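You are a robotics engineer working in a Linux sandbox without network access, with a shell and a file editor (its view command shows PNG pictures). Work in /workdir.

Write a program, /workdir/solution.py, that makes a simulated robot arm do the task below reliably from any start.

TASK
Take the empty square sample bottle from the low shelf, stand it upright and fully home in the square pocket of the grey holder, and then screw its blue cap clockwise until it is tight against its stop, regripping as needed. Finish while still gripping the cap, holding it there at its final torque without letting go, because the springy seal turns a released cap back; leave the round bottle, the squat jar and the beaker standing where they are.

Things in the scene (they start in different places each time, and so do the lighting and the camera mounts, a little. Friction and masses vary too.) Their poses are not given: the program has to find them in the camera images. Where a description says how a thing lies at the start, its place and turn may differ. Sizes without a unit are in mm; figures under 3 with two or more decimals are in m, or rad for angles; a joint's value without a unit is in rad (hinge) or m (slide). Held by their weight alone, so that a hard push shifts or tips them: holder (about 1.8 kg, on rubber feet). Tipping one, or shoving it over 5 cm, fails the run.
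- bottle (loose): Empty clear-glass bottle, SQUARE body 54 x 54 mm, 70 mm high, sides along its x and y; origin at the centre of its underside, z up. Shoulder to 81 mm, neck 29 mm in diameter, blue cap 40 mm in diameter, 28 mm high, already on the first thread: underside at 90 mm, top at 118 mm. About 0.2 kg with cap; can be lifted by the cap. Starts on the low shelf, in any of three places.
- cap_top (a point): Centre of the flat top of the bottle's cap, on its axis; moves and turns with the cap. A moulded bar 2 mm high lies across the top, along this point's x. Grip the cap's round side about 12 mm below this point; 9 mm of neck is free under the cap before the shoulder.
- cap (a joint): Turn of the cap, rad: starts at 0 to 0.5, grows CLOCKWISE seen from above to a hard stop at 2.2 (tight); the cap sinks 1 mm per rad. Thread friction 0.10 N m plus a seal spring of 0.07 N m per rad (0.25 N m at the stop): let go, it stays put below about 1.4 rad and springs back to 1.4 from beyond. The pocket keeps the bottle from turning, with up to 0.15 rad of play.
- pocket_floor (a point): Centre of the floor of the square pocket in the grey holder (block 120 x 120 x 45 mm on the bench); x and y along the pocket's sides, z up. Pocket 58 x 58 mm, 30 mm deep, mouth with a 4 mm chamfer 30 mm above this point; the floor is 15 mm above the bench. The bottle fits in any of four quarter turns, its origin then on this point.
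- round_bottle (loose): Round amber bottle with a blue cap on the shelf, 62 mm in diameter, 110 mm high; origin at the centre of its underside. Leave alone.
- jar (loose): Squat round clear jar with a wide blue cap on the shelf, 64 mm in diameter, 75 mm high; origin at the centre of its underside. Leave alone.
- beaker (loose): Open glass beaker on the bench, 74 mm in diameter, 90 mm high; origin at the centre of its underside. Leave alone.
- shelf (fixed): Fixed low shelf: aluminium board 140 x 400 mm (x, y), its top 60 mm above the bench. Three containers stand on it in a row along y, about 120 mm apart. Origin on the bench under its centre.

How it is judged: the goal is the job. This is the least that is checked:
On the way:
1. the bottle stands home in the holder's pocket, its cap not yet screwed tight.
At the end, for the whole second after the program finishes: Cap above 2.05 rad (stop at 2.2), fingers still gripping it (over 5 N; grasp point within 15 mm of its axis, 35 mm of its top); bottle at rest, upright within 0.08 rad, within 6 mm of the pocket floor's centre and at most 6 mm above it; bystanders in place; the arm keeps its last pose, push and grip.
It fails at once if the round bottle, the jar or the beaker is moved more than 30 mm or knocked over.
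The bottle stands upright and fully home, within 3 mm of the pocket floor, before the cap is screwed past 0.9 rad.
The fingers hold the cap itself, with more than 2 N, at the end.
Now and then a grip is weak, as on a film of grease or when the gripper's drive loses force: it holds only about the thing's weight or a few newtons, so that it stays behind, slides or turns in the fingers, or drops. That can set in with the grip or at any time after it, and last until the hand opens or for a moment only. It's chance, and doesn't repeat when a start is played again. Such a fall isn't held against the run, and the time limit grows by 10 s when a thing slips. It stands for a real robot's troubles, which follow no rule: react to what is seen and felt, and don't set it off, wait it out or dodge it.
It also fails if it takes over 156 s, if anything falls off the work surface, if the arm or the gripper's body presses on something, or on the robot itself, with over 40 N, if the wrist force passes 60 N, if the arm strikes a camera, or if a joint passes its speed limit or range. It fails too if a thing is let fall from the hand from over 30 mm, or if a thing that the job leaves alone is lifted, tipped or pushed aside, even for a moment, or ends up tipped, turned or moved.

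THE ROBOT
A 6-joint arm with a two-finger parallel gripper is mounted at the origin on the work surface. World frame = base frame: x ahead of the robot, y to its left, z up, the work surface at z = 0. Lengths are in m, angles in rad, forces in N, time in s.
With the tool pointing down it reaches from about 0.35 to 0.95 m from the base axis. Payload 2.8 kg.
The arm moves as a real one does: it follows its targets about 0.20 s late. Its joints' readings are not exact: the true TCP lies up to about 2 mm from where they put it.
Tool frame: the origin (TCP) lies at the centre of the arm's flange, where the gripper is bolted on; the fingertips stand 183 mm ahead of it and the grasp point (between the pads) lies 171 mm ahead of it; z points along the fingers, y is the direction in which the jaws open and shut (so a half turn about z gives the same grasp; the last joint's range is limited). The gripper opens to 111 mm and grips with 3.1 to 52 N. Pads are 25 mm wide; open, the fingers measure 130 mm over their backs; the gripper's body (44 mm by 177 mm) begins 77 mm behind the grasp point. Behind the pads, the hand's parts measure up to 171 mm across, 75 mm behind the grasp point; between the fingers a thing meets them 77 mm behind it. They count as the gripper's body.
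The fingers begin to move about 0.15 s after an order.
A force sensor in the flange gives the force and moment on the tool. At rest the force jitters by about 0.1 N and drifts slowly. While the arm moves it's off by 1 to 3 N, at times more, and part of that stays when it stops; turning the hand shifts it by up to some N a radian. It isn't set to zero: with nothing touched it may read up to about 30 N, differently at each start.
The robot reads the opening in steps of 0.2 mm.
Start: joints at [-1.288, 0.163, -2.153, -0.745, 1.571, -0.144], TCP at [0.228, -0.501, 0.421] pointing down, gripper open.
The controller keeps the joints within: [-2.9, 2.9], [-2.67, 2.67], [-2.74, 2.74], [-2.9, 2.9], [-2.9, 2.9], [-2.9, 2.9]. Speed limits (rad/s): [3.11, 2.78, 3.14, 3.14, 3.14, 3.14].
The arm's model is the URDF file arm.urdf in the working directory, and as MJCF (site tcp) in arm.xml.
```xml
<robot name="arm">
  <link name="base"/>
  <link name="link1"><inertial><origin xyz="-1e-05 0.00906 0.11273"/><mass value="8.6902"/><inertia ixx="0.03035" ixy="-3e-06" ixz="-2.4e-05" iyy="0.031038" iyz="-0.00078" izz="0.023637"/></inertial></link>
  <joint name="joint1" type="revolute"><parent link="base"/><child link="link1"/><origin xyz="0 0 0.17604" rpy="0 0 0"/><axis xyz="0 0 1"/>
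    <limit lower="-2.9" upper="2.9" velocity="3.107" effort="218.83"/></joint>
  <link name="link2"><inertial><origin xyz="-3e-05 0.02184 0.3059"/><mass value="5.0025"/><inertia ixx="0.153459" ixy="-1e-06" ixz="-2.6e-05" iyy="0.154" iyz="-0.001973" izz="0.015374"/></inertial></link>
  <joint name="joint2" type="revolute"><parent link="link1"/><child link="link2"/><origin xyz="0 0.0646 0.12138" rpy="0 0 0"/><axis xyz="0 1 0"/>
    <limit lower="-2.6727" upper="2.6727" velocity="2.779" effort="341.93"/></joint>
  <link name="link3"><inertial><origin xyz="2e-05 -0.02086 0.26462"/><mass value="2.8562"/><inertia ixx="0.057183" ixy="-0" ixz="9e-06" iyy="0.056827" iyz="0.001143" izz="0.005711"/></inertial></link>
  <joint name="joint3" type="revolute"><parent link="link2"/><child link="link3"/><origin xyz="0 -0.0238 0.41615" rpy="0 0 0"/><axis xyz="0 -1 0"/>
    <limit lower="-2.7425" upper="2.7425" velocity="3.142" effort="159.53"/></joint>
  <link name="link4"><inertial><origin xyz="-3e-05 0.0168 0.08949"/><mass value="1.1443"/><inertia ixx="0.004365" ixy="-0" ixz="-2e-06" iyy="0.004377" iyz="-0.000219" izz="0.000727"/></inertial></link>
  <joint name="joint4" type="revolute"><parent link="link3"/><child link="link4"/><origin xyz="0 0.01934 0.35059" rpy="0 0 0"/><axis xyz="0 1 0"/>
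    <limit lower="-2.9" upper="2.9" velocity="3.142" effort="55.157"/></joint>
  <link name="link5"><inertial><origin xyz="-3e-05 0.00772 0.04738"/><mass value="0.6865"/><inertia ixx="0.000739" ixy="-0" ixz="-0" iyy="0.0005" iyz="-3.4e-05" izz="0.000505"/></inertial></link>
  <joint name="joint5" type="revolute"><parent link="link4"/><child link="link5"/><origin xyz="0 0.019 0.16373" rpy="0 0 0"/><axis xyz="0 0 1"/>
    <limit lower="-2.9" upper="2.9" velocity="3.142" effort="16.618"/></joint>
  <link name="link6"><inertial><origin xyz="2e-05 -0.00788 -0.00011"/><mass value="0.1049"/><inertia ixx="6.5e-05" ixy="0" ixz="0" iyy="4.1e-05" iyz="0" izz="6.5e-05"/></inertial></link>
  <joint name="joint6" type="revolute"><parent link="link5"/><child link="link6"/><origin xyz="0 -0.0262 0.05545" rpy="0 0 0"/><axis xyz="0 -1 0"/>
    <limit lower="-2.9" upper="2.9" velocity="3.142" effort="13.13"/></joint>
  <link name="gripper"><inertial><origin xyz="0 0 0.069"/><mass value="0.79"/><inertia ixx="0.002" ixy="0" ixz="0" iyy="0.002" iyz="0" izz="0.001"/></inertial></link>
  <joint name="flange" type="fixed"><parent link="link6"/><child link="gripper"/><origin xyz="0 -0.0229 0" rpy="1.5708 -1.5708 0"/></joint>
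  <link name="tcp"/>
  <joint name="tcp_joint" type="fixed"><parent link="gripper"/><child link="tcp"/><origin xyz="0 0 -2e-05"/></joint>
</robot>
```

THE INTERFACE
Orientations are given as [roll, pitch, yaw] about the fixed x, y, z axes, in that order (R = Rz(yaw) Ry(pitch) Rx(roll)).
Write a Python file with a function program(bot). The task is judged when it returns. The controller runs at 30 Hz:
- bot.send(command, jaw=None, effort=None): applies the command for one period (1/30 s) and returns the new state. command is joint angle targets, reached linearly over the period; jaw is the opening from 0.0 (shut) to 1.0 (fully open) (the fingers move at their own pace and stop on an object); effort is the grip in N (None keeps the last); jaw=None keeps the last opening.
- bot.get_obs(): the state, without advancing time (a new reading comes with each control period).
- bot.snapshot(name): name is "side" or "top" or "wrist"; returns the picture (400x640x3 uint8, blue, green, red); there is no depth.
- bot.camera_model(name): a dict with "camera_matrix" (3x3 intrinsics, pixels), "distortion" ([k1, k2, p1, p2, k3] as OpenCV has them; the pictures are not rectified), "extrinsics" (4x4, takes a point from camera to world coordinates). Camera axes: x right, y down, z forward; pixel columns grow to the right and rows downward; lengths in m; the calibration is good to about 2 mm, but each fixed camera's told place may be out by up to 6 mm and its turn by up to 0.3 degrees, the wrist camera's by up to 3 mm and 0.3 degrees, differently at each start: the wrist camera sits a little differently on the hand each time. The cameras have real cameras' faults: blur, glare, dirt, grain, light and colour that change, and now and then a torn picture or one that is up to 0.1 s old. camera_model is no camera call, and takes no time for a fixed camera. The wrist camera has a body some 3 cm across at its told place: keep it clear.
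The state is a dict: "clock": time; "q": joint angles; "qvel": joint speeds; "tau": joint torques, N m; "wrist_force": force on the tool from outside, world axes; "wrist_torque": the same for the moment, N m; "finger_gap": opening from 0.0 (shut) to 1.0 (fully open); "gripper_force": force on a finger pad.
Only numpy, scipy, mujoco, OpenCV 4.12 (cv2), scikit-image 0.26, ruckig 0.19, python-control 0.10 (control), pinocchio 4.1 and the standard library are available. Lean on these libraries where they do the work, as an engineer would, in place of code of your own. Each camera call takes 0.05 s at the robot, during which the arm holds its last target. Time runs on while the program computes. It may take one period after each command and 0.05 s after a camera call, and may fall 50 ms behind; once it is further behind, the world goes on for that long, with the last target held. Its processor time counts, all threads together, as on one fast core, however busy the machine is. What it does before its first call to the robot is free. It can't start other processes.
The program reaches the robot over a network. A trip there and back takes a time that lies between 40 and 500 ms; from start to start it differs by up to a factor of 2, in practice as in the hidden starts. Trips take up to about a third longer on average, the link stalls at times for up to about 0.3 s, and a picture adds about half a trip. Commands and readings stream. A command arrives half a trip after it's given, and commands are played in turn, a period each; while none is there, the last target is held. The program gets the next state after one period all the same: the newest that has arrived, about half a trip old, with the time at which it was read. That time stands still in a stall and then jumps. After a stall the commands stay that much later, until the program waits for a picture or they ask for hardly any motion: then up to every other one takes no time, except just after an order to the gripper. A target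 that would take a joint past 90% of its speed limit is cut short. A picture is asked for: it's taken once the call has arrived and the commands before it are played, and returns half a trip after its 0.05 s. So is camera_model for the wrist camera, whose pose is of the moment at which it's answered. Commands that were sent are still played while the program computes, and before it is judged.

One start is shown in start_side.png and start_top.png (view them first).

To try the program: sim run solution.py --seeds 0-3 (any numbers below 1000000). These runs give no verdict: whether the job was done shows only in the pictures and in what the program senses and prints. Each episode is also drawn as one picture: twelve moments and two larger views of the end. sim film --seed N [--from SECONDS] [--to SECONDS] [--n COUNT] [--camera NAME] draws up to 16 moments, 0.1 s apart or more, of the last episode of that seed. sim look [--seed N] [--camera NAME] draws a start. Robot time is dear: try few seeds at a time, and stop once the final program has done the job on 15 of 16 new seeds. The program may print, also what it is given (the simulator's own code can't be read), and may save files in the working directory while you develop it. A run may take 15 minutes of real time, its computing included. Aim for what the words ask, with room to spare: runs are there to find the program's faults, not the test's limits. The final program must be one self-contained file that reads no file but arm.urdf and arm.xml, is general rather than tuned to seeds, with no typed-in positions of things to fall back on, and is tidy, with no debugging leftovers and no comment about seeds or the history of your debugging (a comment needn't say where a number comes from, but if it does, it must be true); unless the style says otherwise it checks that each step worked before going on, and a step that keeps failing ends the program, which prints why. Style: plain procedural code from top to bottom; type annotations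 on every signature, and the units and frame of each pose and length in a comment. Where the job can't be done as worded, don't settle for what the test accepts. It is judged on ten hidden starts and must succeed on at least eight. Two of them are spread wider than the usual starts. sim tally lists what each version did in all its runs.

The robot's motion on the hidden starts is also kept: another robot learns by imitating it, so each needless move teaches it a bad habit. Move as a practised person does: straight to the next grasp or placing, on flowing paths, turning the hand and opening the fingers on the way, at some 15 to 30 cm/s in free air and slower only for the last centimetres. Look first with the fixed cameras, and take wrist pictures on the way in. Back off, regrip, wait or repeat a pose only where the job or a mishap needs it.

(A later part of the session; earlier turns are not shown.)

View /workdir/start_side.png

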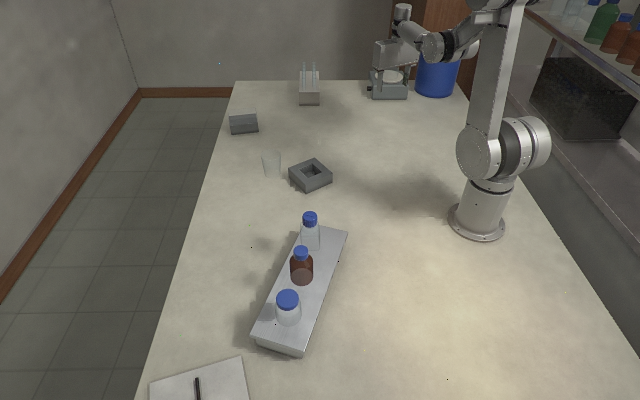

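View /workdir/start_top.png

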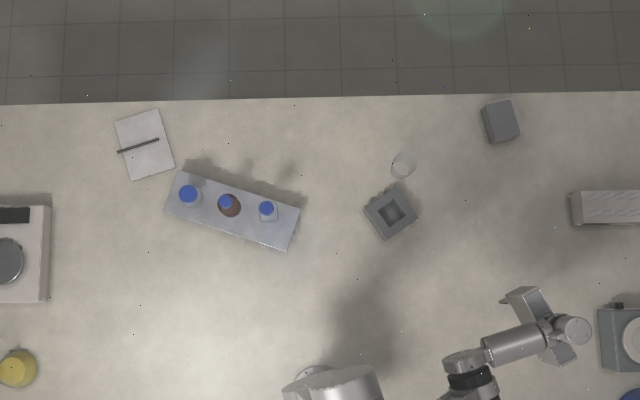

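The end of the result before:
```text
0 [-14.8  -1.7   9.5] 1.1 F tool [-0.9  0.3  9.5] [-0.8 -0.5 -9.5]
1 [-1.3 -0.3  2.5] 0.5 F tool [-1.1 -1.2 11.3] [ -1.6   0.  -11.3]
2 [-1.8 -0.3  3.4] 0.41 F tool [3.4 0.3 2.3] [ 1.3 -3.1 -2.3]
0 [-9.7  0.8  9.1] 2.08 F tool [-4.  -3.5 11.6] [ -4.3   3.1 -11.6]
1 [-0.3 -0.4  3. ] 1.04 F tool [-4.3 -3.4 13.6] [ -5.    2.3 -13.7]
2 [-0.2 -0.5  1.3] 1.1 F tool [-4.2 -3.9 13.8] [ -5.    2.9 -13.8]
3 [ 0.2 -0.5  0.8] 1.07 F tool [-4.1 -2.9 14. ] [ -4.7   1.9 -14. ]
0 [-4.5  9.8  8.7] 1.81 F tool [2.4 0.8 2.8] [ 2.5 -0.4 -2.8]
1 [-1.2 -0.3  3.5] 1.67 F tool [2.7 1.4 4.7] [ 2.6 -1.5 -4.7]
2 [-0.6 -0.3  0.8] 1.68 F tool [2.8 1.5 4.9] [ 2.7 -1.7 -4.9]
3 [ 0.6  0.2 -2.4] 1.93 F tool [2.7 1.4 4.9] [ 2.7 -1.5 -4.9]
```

```bash
cd /workdir; cat > dev/t9.py <<'E'
from load import *
import inspect,head
np.set_printoptions(precision=1)
VV=[(k,v) for fn in sorted(glob.glob('data/run_*')) for k,v in enumerate(load(fn)[1][:2])]
src=inspect.getsource(head.fit_cap)
for f,w,t in((.5,9,.2),(.4,9,.2),(.4,9,.14),(.35,15,.14),(.3,25,.14),(.3,15,.1),(.25,25,.12)):
    exec(src.replace('0.5 * cv2.dilate',f'{f} * cv2.dilate').replace('(25, 25)',f'({w},{w})').replace('> 0.2)',f'> {t})'))
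    o=[]
    for k,v in VV:
        hp=v['hand'];e=np.r_[hp[:2],hp[2]-.002 if k else .164];c=fit_cap(v,e,.03);o.append(((c[0]-e)[2]*1e3,c[1]))
    print(f,w,t,*np.array(o).T)
cv2.imwrite('pics/m.png',cv2.resize(np.hstack([cv2.applyColorMap(np.uint8(np.clip(v['blue'][170:330,265:415]*200,0,255)),cv2.COLORMAP_TURBO) for k,v in VV]),None,fx=2,fy=2))
E
python3 dev/t9.py
```

View /workdir/pics/m.png

```text
0.5 9 0.2 [ -3.4  -1.4 -17.1  -1.5  -7.3  -1.5] [0.4 0.6 1.4 1.2 1.2 2.1]
0.4 9 0.2 [-0.3 -0.1 -2.6 -0.1 -3.1  0.4] [0.4 0.6 1.1 1.2 0.8 2.1]
0.4 9 0.14 [ 0.1  0.  -1.3 -0.1 -0.7  0.4] [0.3 0.7 0.5 1.2 0.4 2.2]
0.35 15 0.14 [-0.3  0.6 -3.5  0.4 -2.1  0.5] [0.3 0.7 0.9 1.1 0.7 2.1]
0.3 25 0.14 [-1.   1.2 -4.4  0.7 -3.2  0.4] [0.5 0.6 1.4 1.2 0.9 2. ]
0.3 15 0.1 [ 2.   1.8 -0.7  1.6 -0.4  1.3] [0.3 0.7 0.6 1.2 0.5 2.3]
0.25 25 0.12 [ 1.4  2.1 -1.4  1.8 -1.9  2. ] [0.4 0.6 1.  1.3 0.7 2.1]
```

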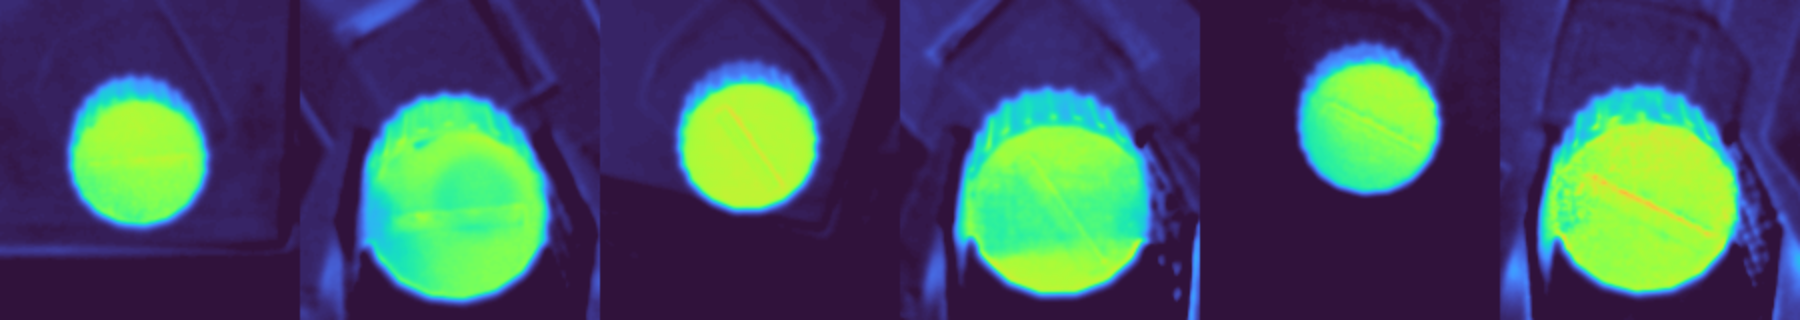

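```bash
cd /workdir; python3 - <<'E'
s=open('dev/head.py').read()
a=s.index("def fit_cap");b=s.index("def fit_bar")
s=s[:a]+'''def blue_extent(view: View, guess: Array, reach: float, level: float) -> Array | None:
    """How far (pixels) the blue patch within reach (m) of a guess extends in each of DIRECTIONS."""
    scale = view["camera_matrix"][0, 0] / np.linalg.norm(guess - view["extrinsics"][:3, 3])
    mask = cv2.morphologyEx(np.uint8(view["blue"] > level), cv2.MORPH_OPEN, np.ones((7, 7)))
    count, labels, stats, centres = cv2.connectedComponentsWithStats(mask)
    away = np.linalg.norm(centres - project(view, guess), axis=1) / scale
    sizes = stats[:, cv2.CC_STAT_AREA] / (np.pi * (CAP_RADIUS * scale) ** 2)
    patches = [i for i in range(1, count) if 0.4 < sizes[i] < 4 and away[i] < reach]
    if not patches:
        return None
    patch = cv2.dilate(np.uint8(labels == min(patches, key=lambda i: away[i])), np.ones((3, 3)))
    patch &= view["blue"] > 0.4 * cv2.dilate(cv2.blur(view["blue"], (5, 5)), np.ones((9, 9)))
    return (cv2.convexHull(cv2.findNonZero(patch))[:, 0] @ DIRECTIONS).max(axis=0) + 0.8


def fit_cap(view: View, guess: Array, reach: float) -> tuple[Array, float] | None:
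    """Centre (m, world frame) of an upright cap seen within reach (m) of a guess, and its misfit
    in pixels. The height comes from the cap's apparent size."""
    def misfit(centre: Array, extent: Array) -> Array:
        return (project(view, cap_rims(centre)) @ DIRECTIONS).max(axis=0) - extent

    fits = []
    for level in (0.14, 0.22, 0.08, 0.32):  # glare pales the cap, and coloured light tints the rest
        extent = blue_extent(view, guess, reach, level)
        if extent is not None:
            fit = optimize.least_squares(misfit, guess, loss="cauchy", x_scale=0.001, args=(extent,))
            fits.append((fit.x, float(np.median(np.abs(fit.fun)))))
            if fits[-1][1] < 0.8:
                break
    return min(fits, key=lambda fit: fit[1], default=None)


'''+s[b:]
s=s.replace("# The part of the bench",'''# Unit vectors all round the image plane, as columns.
DIRECTIONS = np.array([np.cos(np.arange(36) * np.pi / 18), np.sin(np.arange(36) * np.pi / 18)])

# The part of the bench''')
open('dev/head.py','w').write(s)
t=open('dev/tail.py').read().replace("misfit < 2.0 and","misfit < 1.2 and");open('dev/tail.py','w').write(t)
E
cat dev/head.py dev/tail.py dev/wrap.py > dev/try.py; sim run dev/try.py --seeds 0,1,6,8; python3 dev/show.py 4
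```

View /workdir/pics/p.png

```text
seed 0: ran (20.36 s, 0.55 s of it while the program computed)
  peaks (forces smoothed over 0.04 s; joint_speed as a share of its limit): {'wrist_N': 12.3, 'joint_speed': 0.35}
  printed:
    DBG survey [0.602 0.085] [0.629 0.22  0.647 0.331] [ 0.3879 -0.1875  1.0159] 0.40072101354599 0.5586732625961304
    DBG cap (array([0.5957, 0.0839, 0.1626]), 0.4081587917791296) [ 0.068  -0.0102  0.0203] True
    DBG body [0.5962 0.084  0.164 ] 0.6981317007977318 183.42860764216226 0.18000000000000002 0.43137484648134033
    DBG over [ 0.0002  0.0005 -0.0003] 0.6267611151613224 [ 0.0009 -0.001  -0.0312] 0.5875932276992616
    DBG lean [-2.  0.] 0.34250219228132806
    DBG short 0.0011998000339953074
    The bottle is home in the pocket.
    DBG screw 2.164964487483402 2.095 [np.float64(0.48654007329660076)] [ 0.      0.     -0.0002]
    DBG final [ 0.0001 -0.0002 -0.0022] 0.11802644481426862 0.613296320074646 2.311147782712288 74.51337241518222
    The cap is tight, held at 0.78 N m.
    /workdir/data/run_216376637.pkl
seed 1: ran (21.71 s, 0.56 s of it while the program computed)
  peaks (forces smoothed over 0.04 s; joint_speed as a share of its limit): {'wrist_N': 10.04, 'joint_speed': 0.35}
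  printed:
    DBG survey [0.569 0.145] [0.557 0.265 0.578 0.019] [ 0.5087 -0.2119  1.3215] 0.5357280373573303 0.5346313714981079
    DBG cap (array([0.5692, 0.1356, 0.1626]), 0.297529646029453) [ 0.0673 -0.0074  0.0202] True
    DBG body [0.5696 0.1357 0.164 ] 1.2566370614359172 81.92631590914182 0.26 0.34859843962034087
    DBG over [0.0005 0.0006 0.0001] 0.44145524336616404 [-0.0009 -0.0008 -0.0313] 0.5652568051529272
    DBG lean [-2.  0.] 0.31019887566108684
    DBG short 0.0011279097389240988
    The bottle is home in the pocket.
    DBG screw 2.118950388916348 2.0150000000000006 [np.float64(0.4737308117250657)] [ 0.     -0.0001 -0.0001]
    DBG final [ 0.0005  0.     -0.003 ] 0.11689445836970863 0.6907190089138453 2.354897782712288 26.672394470083418
    The cap is tight, held at 0.81 N m.
    /workdir/data/run_216376398.pkl
seed 6: ran (22.52 s, 0.56 s of it while the program computed)
  peaks (forces smoothed over 0.04 s; joint_speed as a share of its limit): {'wrist_N': 19.97, 'joint_speed': 0.35}
  printed:
    DBG survey [0.533 0.055] [0.557 0.319 0.572 0.196] [ 0.5406 -0.1989  0.1496] 0.5461224913597107 0.54499751329422
    DBG cap (array([0.5333, 0.0565, 0.163 ]), 0.5841391405555498) [ 0.0666 -0.0103  0.0214] True
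    DBG body [0.5336 0.0566 0.164 ] 2.722713633111154 27.15764548698143 0.28 0.46025072071380313
    DBG over [-0.0012 -0.0006 -0.0024] 0.9531186515841625 [-0.0022  0.0024  0.    ] 0.5360453983535274
    DBG lean [-1.9375  0.    ] 0.28005343713192493
    DBG short 0.0013035087845632287
    The bottle is home in the pocket.
    DBG screw 2.1074115270047717 1.9950000000000003 [np.float64(0.4930510365409171)] [-0.0002  0.      0.0007]
    DBG final [ 0.0002  0.0013 -0.0046] 0.1159356480501697 0.5632337594038717 2.3662178439323736 21.87117888152033
    The cap is tight, held at 0.90 N m.
    /workdir/data/run_216378052.pkl
seed 8: stopped at 19.87 s: the force at the wrist passed 60 N (19.87 s, 0.59 s of it while the program computed)
  peaks (forces smoothed over 0.04 s; joint_speed as a share of its limit): {'wrist_N': 60.96, 'joint_speed': 0.22}
  printed:
    DBG survey [0.47  0.001] [0.506 0.256 0.506 0.136] [ 0.3843 -0.2337  0.4736] 0.523030161857605 0.47987642884254456
    DBG cap (array([0.4692, 0.006 , 0.1646]), 0.3512708746698081) [ 0.0677 -0.0084  0.0199] True
    DBG body [0.469 0.006 0.164] 2.321287905152458 151.20687973900417 0.1 0.42132545658172316
    DBG over [ 0.0007 -0.0002  0.0012] 0.9595117250571121 [-0.0052 -0.0033  0.0187] 0.5818892651329428
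    DBG lean [-10.9375   0.75  ] 0.07931564565456575
    DBG short 0.029820466606651108
    The bottle caught in the pocket's mouth: shifting it off that edge.
    DBG away [-0.4213  0.9069  0.    ]
    DBG short 0.02107407496119254
    The bottle caught in the pocket's mouth: shifting it off that edge.
    DBG away [-0.4978  0.8673  0.    ]
    DBG short 0.014483217671110354
    The bottle caught in the pocket's mouth: shifting it off that edge.
seed 0 drawn, picture: /workdir/pics/film_15_0.png
seed 1 drawn, picture: /workdir/pics/film_15_1.png
seed 6 drawn, picture: /workdir/pics/film_15_6.png
seed 8 drawn, picture: /workdir/pics/film_15_8.png
4 run
```

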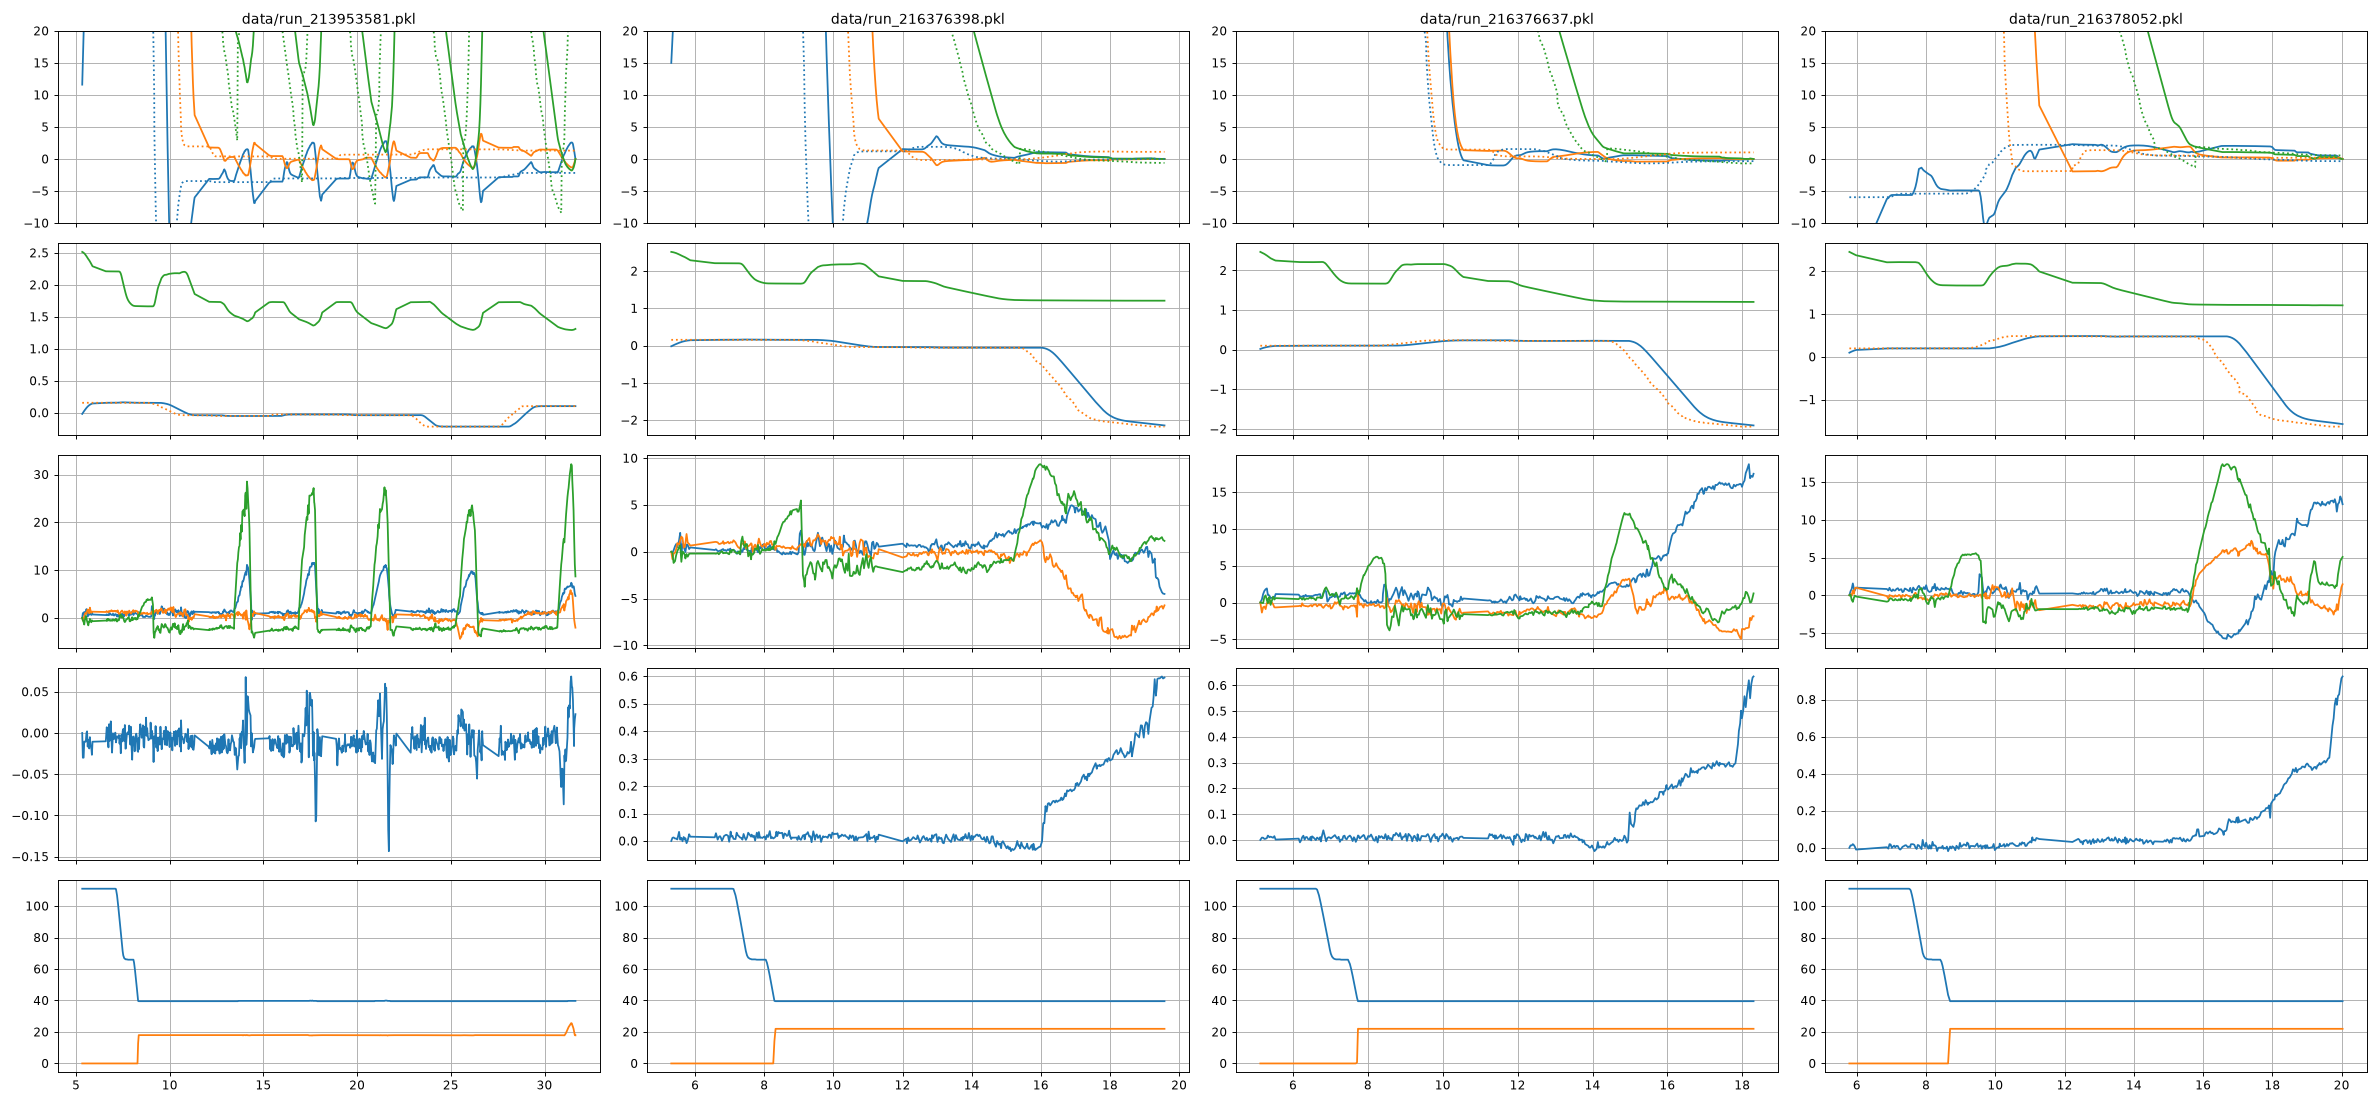

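```bash
cd /workdir; p=$(sim film --seed 8 --from 11 --to 19.8 --n 6 --camera wrist | grep -o '/workdir.*png'); cp $p pics/m.png
```

View /workdir/pics/m.png

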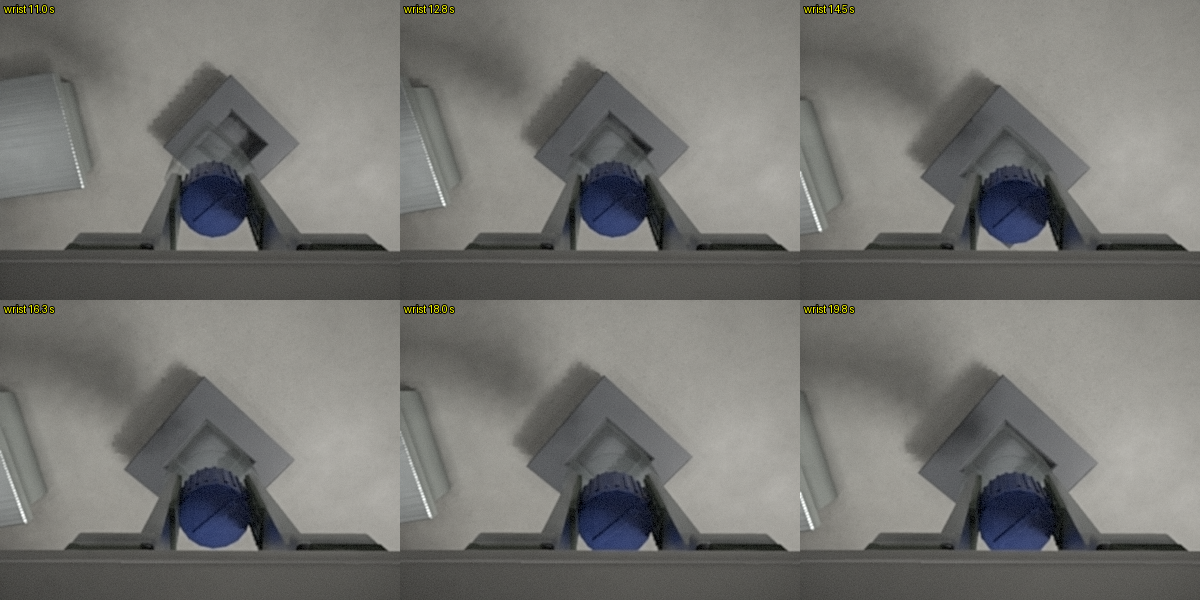

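```bash
cd /workdir; python3 - <<'E'
s=open('dev/head.py').read()
a=s.index("        unusual =")
s=s[:a]+'''        contrast = edge_contrast(view, edges, 3 * view["grain"] + 0.01).mean(axis=2) @ shares
        return -contrast - 15 * np.linalg.norm((leans - USUAL_LEAN) * [1, 4], axis=1)

    lean, clearness = grid_search(score, USUAL_LEAN, np.array([0.006, 0.001]), (25, 3))
    print("DBG lean", lean * 1e3, clearness)
    return tool[:3, :2] @ (lean if clearness > 0.2 else USUAL_LEAN)
'''
open('dev/head.py','w').write(s)
t=open('dev/tail.py').read()
def sub(a,b,new):
    global t
    i=t.index(a);j=t.index(b,i);t=t[:i]+new+t[j:]
sub("def lower_until_touch","def ease_off",'''def lower_until_touch(arm: Arm, entry: Array, home: Array, free: Array,
                      top_speed: float) -> float | None:
    """Lower the bottle, first over the hand pose `entry` and then on to `home`, at no more than
    `top_speed` (m/s). Gives how far (m) above home it met something, or None if it slipped.
    `free` is the wrench with nothing touched."""
    pushes = [0.0]

    def touched() -> bool:
        pushes.append(wrench(arm)[2] - free[2])
        near = hand_pose(arm["state"]["q"])[2] < home[2] + 0.003
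        return min(pushes[-2:]) > (3.5 if near else 9.0) or not has_cap(arm)

    def speed_at(heights: Array) -> Array:
        # Slow just past the rim and at the floor: a touch is only felt most of a second later.
        return np.minimum(top_speed, np.interp(
            heights - home[2], [0.001, 0.008, 0.017, 0.021, 0.027, 0.032, 0.050],
            [0.003, 0.025, 0.025, 0.010, 0.010, 0.020, 0.050]))

    rise = arm["pose"][2] - home[2]
    corners = [raised(entry, 0.85 * rise), raised(entry, 0.55 * rise), raised(entry, 0.35 * rise),
               raised(home, 0.1 * rise), raised(home, -0.010)]
    if not move(arm, corners, speed_at, touched) or not has_cap(arm):
        return None
    return float(hand_pose(arm["state"]["q"])[2] - home[2])


''')
sub("def aim(","def find_again",'''def aim(arm: Arm, turn: float, holder: Array) -> tuple[Array, Array, Array] | None:
    """Look at the held bottle over the pocket. Gives the hand poses that put its base and its cap
    on the pocket's axis, and the [x, y, yaw] that the bottle will have in the pocket (m and rad,
    world frame); None if the picture is no good."""
    view = wrist_view(arm)
    tool, hand = tool_frame(arm["state"]["q"]), hand_pose(arm["state"]["q"])
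    expected = hand[:3] + [0, 0, CAP_MIDDLE - GRIP_HEIGHT]
    found = fit_cap(view, expected, 0.025)
    if found is None or not has_cap(arm):
        return None
    centre, misfit = found
    slid = misfit < 1.2 and abs(centre[2] - expected[2]) > 0.005
    cap = centre if slid else at_height(view, centre, expected[2])
    body_yaw = fit_bar(view, cap)[0] + turn
    view = without(view, cap_rims(cap, 1.15), transform(tool, FINGER_SOLID),
                   transform(tool, FINGER_SOLID * [1, -1, 1]))
    pocket, score = fit_holder(view, holder, 0.02)
    print("DBG over", centre - expected, misfit, pocket - holder, score)
    if score < 0.25:
        return None
    skew = wrap(pocket[2] - body_yaw, QUARTER)
    spin = pin.rpy.rpyToMatrix(0.0, 0.0, skew)
    home = np.r_[np.r_[pocket[:2], POCKET_FLOOR + CAP_MIDDLE] - spin @ (cap - hand[:3]),
                 arm["pose"][3] + skew]
    entry = home - np.r_[spin @ fit_lean(view, cap, body_yaw, tool), 0]
    return entry, home, np.r_[pocket[:2], body_yaw + skew]


def put_back(arm: Arm, grip: Array, neighbours: Array) -> None:
    """Stand the bottle where it was taken from with the hand pose `grip`."""
    free = wrench(arm)
    route = carry_route(arm["pose"], raised(grip, 0.02), neighbours)
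    if not move(arm, route, until=lambda: not has_cap(arm)):
        short = lower_until_touch(arm, grip, grip, free, 0.008)
        if short is not None:
            step(arm, raised(grip, short))


def release(arm: Arm) -> None:
    """Open the jaws until they are clear of the cap."""
    order_jaws(arm, CLEAR_GAP)
    hold(arm, 1.5, lambda: not has_cap(arm))


def regrip(arm: Arm, seat: Array, back: float, effort: float) -> None:
    """Let the bottle settle at its seat (m, world frame), turn the hand back by `back` (rad) and
    grip the cap afresh with `effort` (N)."""
    release(arm)
    move(arm, [np.r_[seat[:2], POCKET_FLOOR + GRIP_HEIGHT - 0.001, arm["pose"][3] + back]])
    if not close_on_cap(arm, effort):
        print("The new grip is weak.")


def insert(arm: Arm, turn: float, holder: Array, grip: Array,
           neighbours: Array) -> tuple[Array, Array] | None:
    """From just above the pocket, seat the bottle. Gives its [x, y, yaw] there (m and rad, world
    frame) and the free wrench; None if it slipped, or had to be put back at the hand pose `grip`."""
    aimed = None
    for _ in range(3):
        if aimed is None and has_cap(arm):
            aimed = aim(arm, turn, holder)
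    if aimed is not None:
        entry, home, seat = aimed
        free = wrench(arm)
        for catches in range(3):
            short = lower_until_touch(arm, entry, home, free, 0.008 if catches else FREE_SPEED)
            print("DBG short", short)
            if short is None:
                return None
            if short < 0.012:
                step(arm, raised(home, short))  # takes back the push that the link's delay added
                if catches or abs(short) > 0.004:
                    regrip(arm, seat, 0.0, GRIP)
                return seat, free
            print("The bottle caught in the pocket's mouth: shifting it off that edge.")
            shift = np.r_[0.0025 * ease_off(arm, raised(entry, max(short + 0.004, 0.033)), free), 0]
            print("DBG away", shift)
            entry = entry + shift
            step(arm, arm["pose"] + shift)
    if has_cap(arm):
        print("The bottle does not go in: standing it down for a fresh look and grip.")
        put_back(arm, grip, neighbours)
    return None


''')
t=t.replace('''    order_jaws(arm, CLEAR_GAP)
    hold(arm, 1.5, lambda: not has_cap(arm))
    move(arm, [raised(arm["pose"], lookout''','''    release(arm)
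    move(arm, [raised(arm["pose"], lookout''')
sub("def screw(","def program",'''def screw(arm: Arm, axis: Array, turn: float, free: Array) -> None:
    """Turn the cap, now at `turn` (rad), clockwise about the upright axis at [x, y] (m, world
    frame), following the thread down, until its stop is felt or the grip gives way."""
    start, lever = arm["pose"], np.r_[arm["pose"][:2] - axis, 0.0]
    expected = CAP_STOP + POCKET_PLAY - turn
    most = min(expected + 0.3, MODEL.upperPositionLimit[5] - 0.05 - arm["joints"][5])
    travel, rate, give = 0.0, 0.0, np.zeros(3)  # rad, rad/s, and m in world axes
    extras, drift = [], 0.0  # N m beyond the thread's torque: each reading, and its slow part
    while travel < most and has_cap(arm):
        rate = min(rate + 2.5 * PERIOD, float(np.clip(3.0 * (expected - travel), 0.1, 1.1)))
        travel += rate * PERIOD
        force = load(arm, free)[:3] - [0, 0, PUSH]
        force -= np.clip(force, [-7, -7, -2], [7, 7, 2])  # N that the sensor's drift may explain
        give += np.clip(8e-5 * force, -0.002, 0.002) * PERIOD
        place = np.r_[axis, start[2] - THREAD_PITCH * travel] + give
        step(arm, np.r_[place + pin.rpy.rpyToMatrix(0.0, 0.0, -travel) @ lever, start[3] - travel])
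        turned = wrap(start[3] - hand_pose(arm["state"]["q"])[3], 2 * np.pi)
        thread = 0.10 + 0.07 * (turn + turned)  # N m of friction and seal
        extras.append(load(arm, free)[5] - thread)
        near = turned > expected - 0.15
        if not near:
            drift = float(np.clip(np.median(extras[-12:]), 0.0, 0.15))
        if np.mean(extras[-3:]) > drift + (0.17 if near else 0.35):
            break
        if turned > 0.6 and max(extras[-10:]) < -0.6 * thread:
            break
    print("DBG screw", travel, expected, extras[-1:], drift, give)


def read_turn(arm: Arm, seat: Array) -> float:
    """How far (rad) the cap's bar stands clockwise of the seat's heading, seen from the wrist.
    The cap's height in the same picture confirms that the bottle is down in the pocket."""
    expected = np.r_[seat[:2], POCKET_FLOOR + CAP_MIDDLE - 0.002]  # m, world frame
    for _ in range(4):
        view = wrist_view(arm)
        found = fit_cap(view, expected, 0.025)
        if found is not None:
            bar, clearness = fit_bar(view, at_height(view, found[0], expected[2]))
            print("DBG final", found[0] - expected, found[1], (seat[2] - bar) % np.pi, clearness)
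            if clearness > 4 and found[0][2] < expected[2] + 0.012:
                return CAP_STOP / 2 + wrap(seat[2] - bar - CAP_STOP / 2, np.pi)
    raise RuntimeError("the wrist camera does not show the cap and its bar where they belong")


def tighten(arm: Arm, seat: Array, turn: float, free: Array) -> None:
    """Screw the cap until it is both seen and felt to be at its stop, regripping if it slips."""
    for attempt in range(5):
        if attempt:
            print("The cap is not held at its stop: regripping.")
            needed = CAP_STOP - min(turn, 1.2) + 0.5  # rad of the last joint's range
            back = max(0.0, arm["joints"][5] + needed - MODEL.upperPositionLimit[5])
            regrip(arm, seat, back, GRIP + 3 * attempt)
            turn = read_turn(arm, seat)
        screw(arm, seat[:2], turn, free)
        turn = read_turn(arm, seat)
        torque = load(arm, free)[5]
        if turn > CAP_STOP and torque > 0.3 and has_cap(arm):
            print(f"The cap is tight, held at {torque:.2f} N m.")
            return
    raise RuntimeError("the cap does not come tight")


def do_job(bot: Any) -> None:
    """Find, fetch and seat the bottle, again if it slips, and then tighten its cap."""
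    arm = connect(bot)
    place, neighbours, holder = survey(bot)
    guess = np.r_[place, SHELF_TOP + CAP_MIDDLE]  # m, world frame: the cap's centre
    for attempt in range(4):
        if attempt:
            print("The bottle is not home: finding it to take it again.")
            guess = find_again(arm, neighbours)
        go_above(arm, guess[:2], screwing_yaw(holder))
        cap, bar, turn = inspect_bottle(arm, guess, holder)
        if not attempt:  # what the fixed cameras are off by here, they are off by nearby too
            holder[:2] += cap[:2] - place
            neighbours += cap[:2] - place
        free = tool_wrench(arm)
        if not grasp(arm, cap):
            continue
        grip = arm["pose"]
        if standing_on(cap, holder) == POCKET_FLOOR:
            seated = np.r_[cap[:2], bar + turn + wrap(holder[2] - bar - turn, QUARTER)], free
        elif carry(arm, bar + turn, holder, neighbours):
            seated = insert(arm, turn, holder, grip, neighbours)
        else:
            continue
        if seated is not None:
            print("The bottle is home in the pocket.")
            tighten(arm, seated[0], turn, seated[1])
            return
    raise RuntimeError("the bottle could not be seated in four tries")


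''')
sub("def wrench(","def lower_until",'''def tool_wrench(arm: Arm) -> Array:
    """The wrist's reading, force (N) over moment (N m), in tool axes, with which its offset turns."""
    state = arm["state"]
    return np.array([state["wrist_force"], state["wrist_torque"]]) @ tool_frame(state["q"])[:3, :3]


def load(arm: Arm, free: Array) -> Array:
    """Force (N) and moment (N m) on the tool in world axes, given its wrench with nothing touched."""
    return ((tool_wrench(arm) - free) @ tool_frame(arm["state"]["q"])[:3, :3].T).ravel()


''')
t=t.replace("wrench(arm)[2] - free[2]","load(arm, free)[2]").replace("loads.append(wrench(arm) - free)","loads.append(load(arm, free))").replace("free = wrench(arm)","free = tool_wrench(arm)")
open('dev/tail.py','w').write(t)
w=open('dev/wrap.py').read()
w=w.replace("    f = f'/workdir/data/run_{time.time_ns()//1000000%10**9}.pkl'; print(f)\n","").replace("    class P:","    f = f'/workdir/data/run_{time.time_ns()//1000%10**12}.pkl'; print(f)\n    class P:").replace("bot.get_obs())); return im","bot.get_obs())); pickle.dump(D, open(f, 'wb')); return im")
w=w.replace("    try: _program(P())","    try:\n        p = P(); _program(p)\n        for _ in range(35): o = p.send(D['log'][-1][0])\n        print('END', o['gripper_force'], o['wrist_torque'] - D['log'][-35][1]['wrist_torque'])")
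open('dev/wrap.py','w').write(w)
E
mkdir data/old; mv data/run_* data/old; cat dev/head.py dev/tail.py dev/wrap.py > dev/try.py; sim run dev/try.py --seeds 8,9,11,22,32,47; python3 dev/show.py 6
```

View /workdir/pics/m.png

```text
seed 8: ran (24.42 s, 0.61 s of it while the program computed)
  peaks (forces smoothed over 0.04 s; joint_speed as a share of its limit): {'wrist_N': 19.47, 'joint_speed': 0.35}
  printed:
    /workdir/data/run_216828873742.pkl
    DBG survey [0.47  0.001] [0.506 0.256 0.506 0.136] [ 0.3843 -0.2337  0.4736] 0.523030161857605 0.47987642884254456
    DBG cap (array([0.4694, 0.006 , 0.165 ]), 0.36017715610335443) [ 0.0677 -0.0084  0.0199] True
    DBG body [0.4691 0.0059 0.164 ] 2.321287905152458 189.95293107091177 0.1 0.4191935514476495
    DBG over [ 0.0006 -0.0002  0.0014] 1.0814477950646122 [-0.0054 -0.0026  0.0063] 0.5820328418239725
    DBG lean [-2.875  0.25 ] -0.003114375513313703
    DBG short 0.0009315656498925518
    The bottle is home in the pocket.
    DBG screw 2.2810402916087593 2.1750000000000003 [np.float64(0.48137978685615845)] 0.15 [0.     0.0002 0.0003]
    DBG final [-0.0002 -0.0003  0.0019] 0.6376601965710051 2.364804367752175 98.42232054444044
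    The cap is tight, held at 0.84 N m.
    END 21.998286545276642 [ 0.0089 -0.0018  0.0103]
seed 9: ran (32.62 s, 0.57 s of it while the program computed)
  peaks (forces smoothed over 0.04 s; joint_speed as a share of its limit): {'wrist_N': 44.47, 'joint_speed': 0.36}
  printed:
    /workdir/data/run_216828872928.pkl
    DBG survey [0.5  0.16] [0.503 0.022 0.467 0.265] [ 0.4887 -0.174   1.309 ] 0.5633423328399658 0.4805772006511688
    DBG cap (array([0.4919, 0.1586, 0.1621]), 0.3178688745646525) [ 0.0669 -0.0105  0.0213] True
    DBG body [0.4925 0.1588 0.164 ] 0.20943951023931956 54.658625792630076 0.44000000000000006 0.26017351447140297
    DBG over [-0.0008 -0.0004 -0.0012] 0.22347752612162708 [-0.0009  0.0002 -0.0125] 0.4984677221668061
    DBG lean [-3.375 -0.375] 0.23269184072616791
    DBG short 0.029930689877132044
    The bottle caught in the pocket's mouth: shifting it off that edge.
    DBG away [-0.0023  0.0011  0.      0.    ]
    DBG short 0.027870107233206015
    The bottle caught in the pocket's mouth: shifting it off that edge.
    DBG away [ 0.002  -0.0015  0.      0.    ]
    DBG short 0.00033507822995329506
    The bottle is home in the pocket.
    DBG screw 1.9219554652822863 1.8350000000000004 [np.float64(0.36081947412768345)] 0.10146619035276894 [-0.0001  0.     -0.    ]
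    DBG final [ 0.0015 -0.0019  0.0016] 0.6844807424977262 2.3262411976724016 186.60545411363597
    The cap is tight, held at 0.86 N m.
    END 21.90788894891739 [ 0.0243  0.0089 -0.01  ]
seed 11: ran (25.76 s, 0.56 s of it while the program computed)
  peaks (forces smoothed over 0.04 s; joint_speed as a share of its limit): {'wrist_N': 16.93, 'joint_speed': 0.35}
  printed:
    /workdir/data/run_216828872928.pkl
    DBG survey [0.593 0.22 ] [0.527 0.145 0.485 0.028] [ 0.5859 -0.2236  1.2093] 0.5453128218650818 0.4532276391983032
    DBG cap (array([0.5991, 0.2213, 0.1653]), 0.31449396979371613) [ 0.0686 -0.0104  0.0186] True
    DBG body [0.5987 0.2211 0.164 ] 0.3490658503988659 25.159040249923702 0.12 0.3687811917810981
    DBG over [-0.0007 -0.0002  0.0005] 0.6556407484780209 [-0.0038 -0.003  -0.0062] 0.5046168400109665
    DBG lean [-2.  0.] 0.20036306770988405
    DBG short 0.0011715033298962951
    The bottle is home in the pocket.
    DBG screw 2.266229801922151 2.1550000000000002 [np.float64(0.2434829037285588)] 0.0 [-0.0001  0.      0.0006]
    DBG final [ 0.0005 -0.0016  0.0057] 0.7427443461813255 2.35501455141243 21.429523022109
    The cap is tight, held at 0.79 N m.
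    END 21.992239952087402 [-0.0087  0.0047  0.002 ]
seed 22: ran (22.85 s, 0.62 s of it while the program computed)
  peaks (forces smoothed over 0.04 s; joint_speed as a share of its limit): {'wrist_N': 13.44, 'joint_speed': 0.35}
  printed:
    /workdir/data/run_216828879540.pkl
    DBG survey [0.56  0.055] [0.584 0.148 0.62  0.256] [ 0.4398 -0.2526  1.2031] 0.5561820864677429 0.3765046000480652
    DBG cap (array([0.5588, 0.0587, 0.1655]), 0.281226970744342) [ 0.0673 -0.0097  0.0181] True
    DBG body [0.5583 0.0586 0.164 ] 2.792526803190927 49.36027488578306 0.42000000000000004 0.39427708578512183
    DBG over [0.0004 0.0005 0.0012] 0.7021401192484511 [ 0.001  -0.0022 -0.0063] 0.5311864029596847
    DBG lean [-2.  0.] 0.30463508309984033
    DBG short 0.0007500316505408555
    The bottle is home in the pocket.
    DBG screw 1.9201539977967934 1.8550000000000004 [np.float64(0.2511338680534704)] 0.042611473310189885 [ 0.     -0.0004  0.0004]
    DBG final [-0.0005 -0.0003  0.0024] 0.8563747370129846 2.3487645514124296 109.30926819513553
    The cap is tight, held at 0.78 N m.
    END 21.992762982845306 [ 0.0084 -0.0078 -0.0113]
seed 32: ran (24.37 s, 0.58 s of it while the program computed)
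  peaks (forces smoothed over 0.04 s; joint_speed as a share of its limit): {'wrist_N': 12.6, 'joint_speed': 0.35}
  printed:
    /workdir/data/run_216847680878.pkl
    DBG survey [0.485 0.082] [0.56  0.343 0.524 0.229] [ 0.5412 -0.2337  0.1371] 0.5079526901245117 0.5481702089309692
    DBG cap (array([0.4833, 0.0739, 0.165 ]), 0.29572663278957734) [ 0.0666 -0.0089  0.0203] True
    DBG body [0.483  0.0737 0.164 ] 1.3439035240356338 9.992715583432187 0.4600000000000001 0.46667899566165116
    DBG over [0.0005 0.0001 0.0006] 0.7512879237469292 [ 0.0026 -0.0008 -0.0312] 0.5605999145444911
    DBG lean [-2.  0.] 0.20995267412745028
    DBG short 0.001521073303156678
    The bottle is home in the pocket.
    DBG screw 1.9204494290674494 1.8150000000000004 [np.float64(0.2997796928825724)] 0.05987901757536754 [0.     0.     0.0003]
    DBG final [ 0.0015 -0.      0.0007] 0.7649573518744504 2.3573744289722596 249.10508427219355
    The cap is tight, held at 0.65 N m.
    END 21.99850559234619 [ 0.0014 -0.0206 -0.0016]
seed 47: ran (28.67 s, 0.56 s of it while the program computed)
  peaks (forces smoothed over 0.04 s; joint_speed as a share of its limit): {'wrist_N': 15.74, 'joint_speed': 0.35}
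  printed:
    /workdir/data/run_216849264030.pkl
    DBG survey [0.62  0.256] [0.671 0.349 0.605 0.112] [ 0.4756 -0.0507  0.1121] 0.5150255560874939 0.5510129332542419
    DBG cap (array([0.6112, 0.2458, 0.1655]), 0.186779179767683) [ 0.0655 -0.0089  0.0168] True
    DBG body [0.6108 0.2455 0.164 ] 2.600540585471551 49.05560083647031 0.48 0.4375645195954282
    DBG over [0.0003 0.0005 0.0011] 0.5872268828282898 [0.002  0.0032 0.    ] 0.4614159527655253
    DBG lean [-2.  0.] 0.3348031403117322
    DBG short 0.0007494636978578606
    The bottle is home in the pocket.
    DBG screw 1.7689503889163447 1.7950000000000004 [np.float64(-0.16847986322523856)] 0.0 [-0.0001  0.      0.0005]
    DBG final [-0.0001  0.0001  0.0009] 0.603020174942543 2.2414513813326566 9.09566633097174
    The cap is not held at its stop: regripping.
    DBG final [ 0.0001 -0.0005  0.0024] 0.7018974571565622 1.5084130954950383 7.867671468211436
    DBG screw 0.8673759433172633 0.766586904504962 [np.float64(0.18714110948568302)] 0.0 [-0.0009  0.     -0.0001]
    DBG final [-0.0008 -0.0014  0.002 ] 0.5449813084979382 2.3461711364523166 84.64262956936878
    The cap is tight, held at 0.57 N m.
    END 24.998162984848022 [-0.0167 -0.1751 -0.003 ]
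seed 8 drawn, picture: /workdir/pics/film_21_8.png
seed 9 drawn, picture: /workdir/pics/film_21_9.png
seed 11 drawn, picture: /workdir/pics/film_21_11.png
seed 22 drawn, picture: /workdir/pics/film_21_22.png
seed 32 drawn, picture: /workdir/pics/film_21_32.png
seed 47 drawn, picture: /workdir/pics/film_21_47.png
6 run
```

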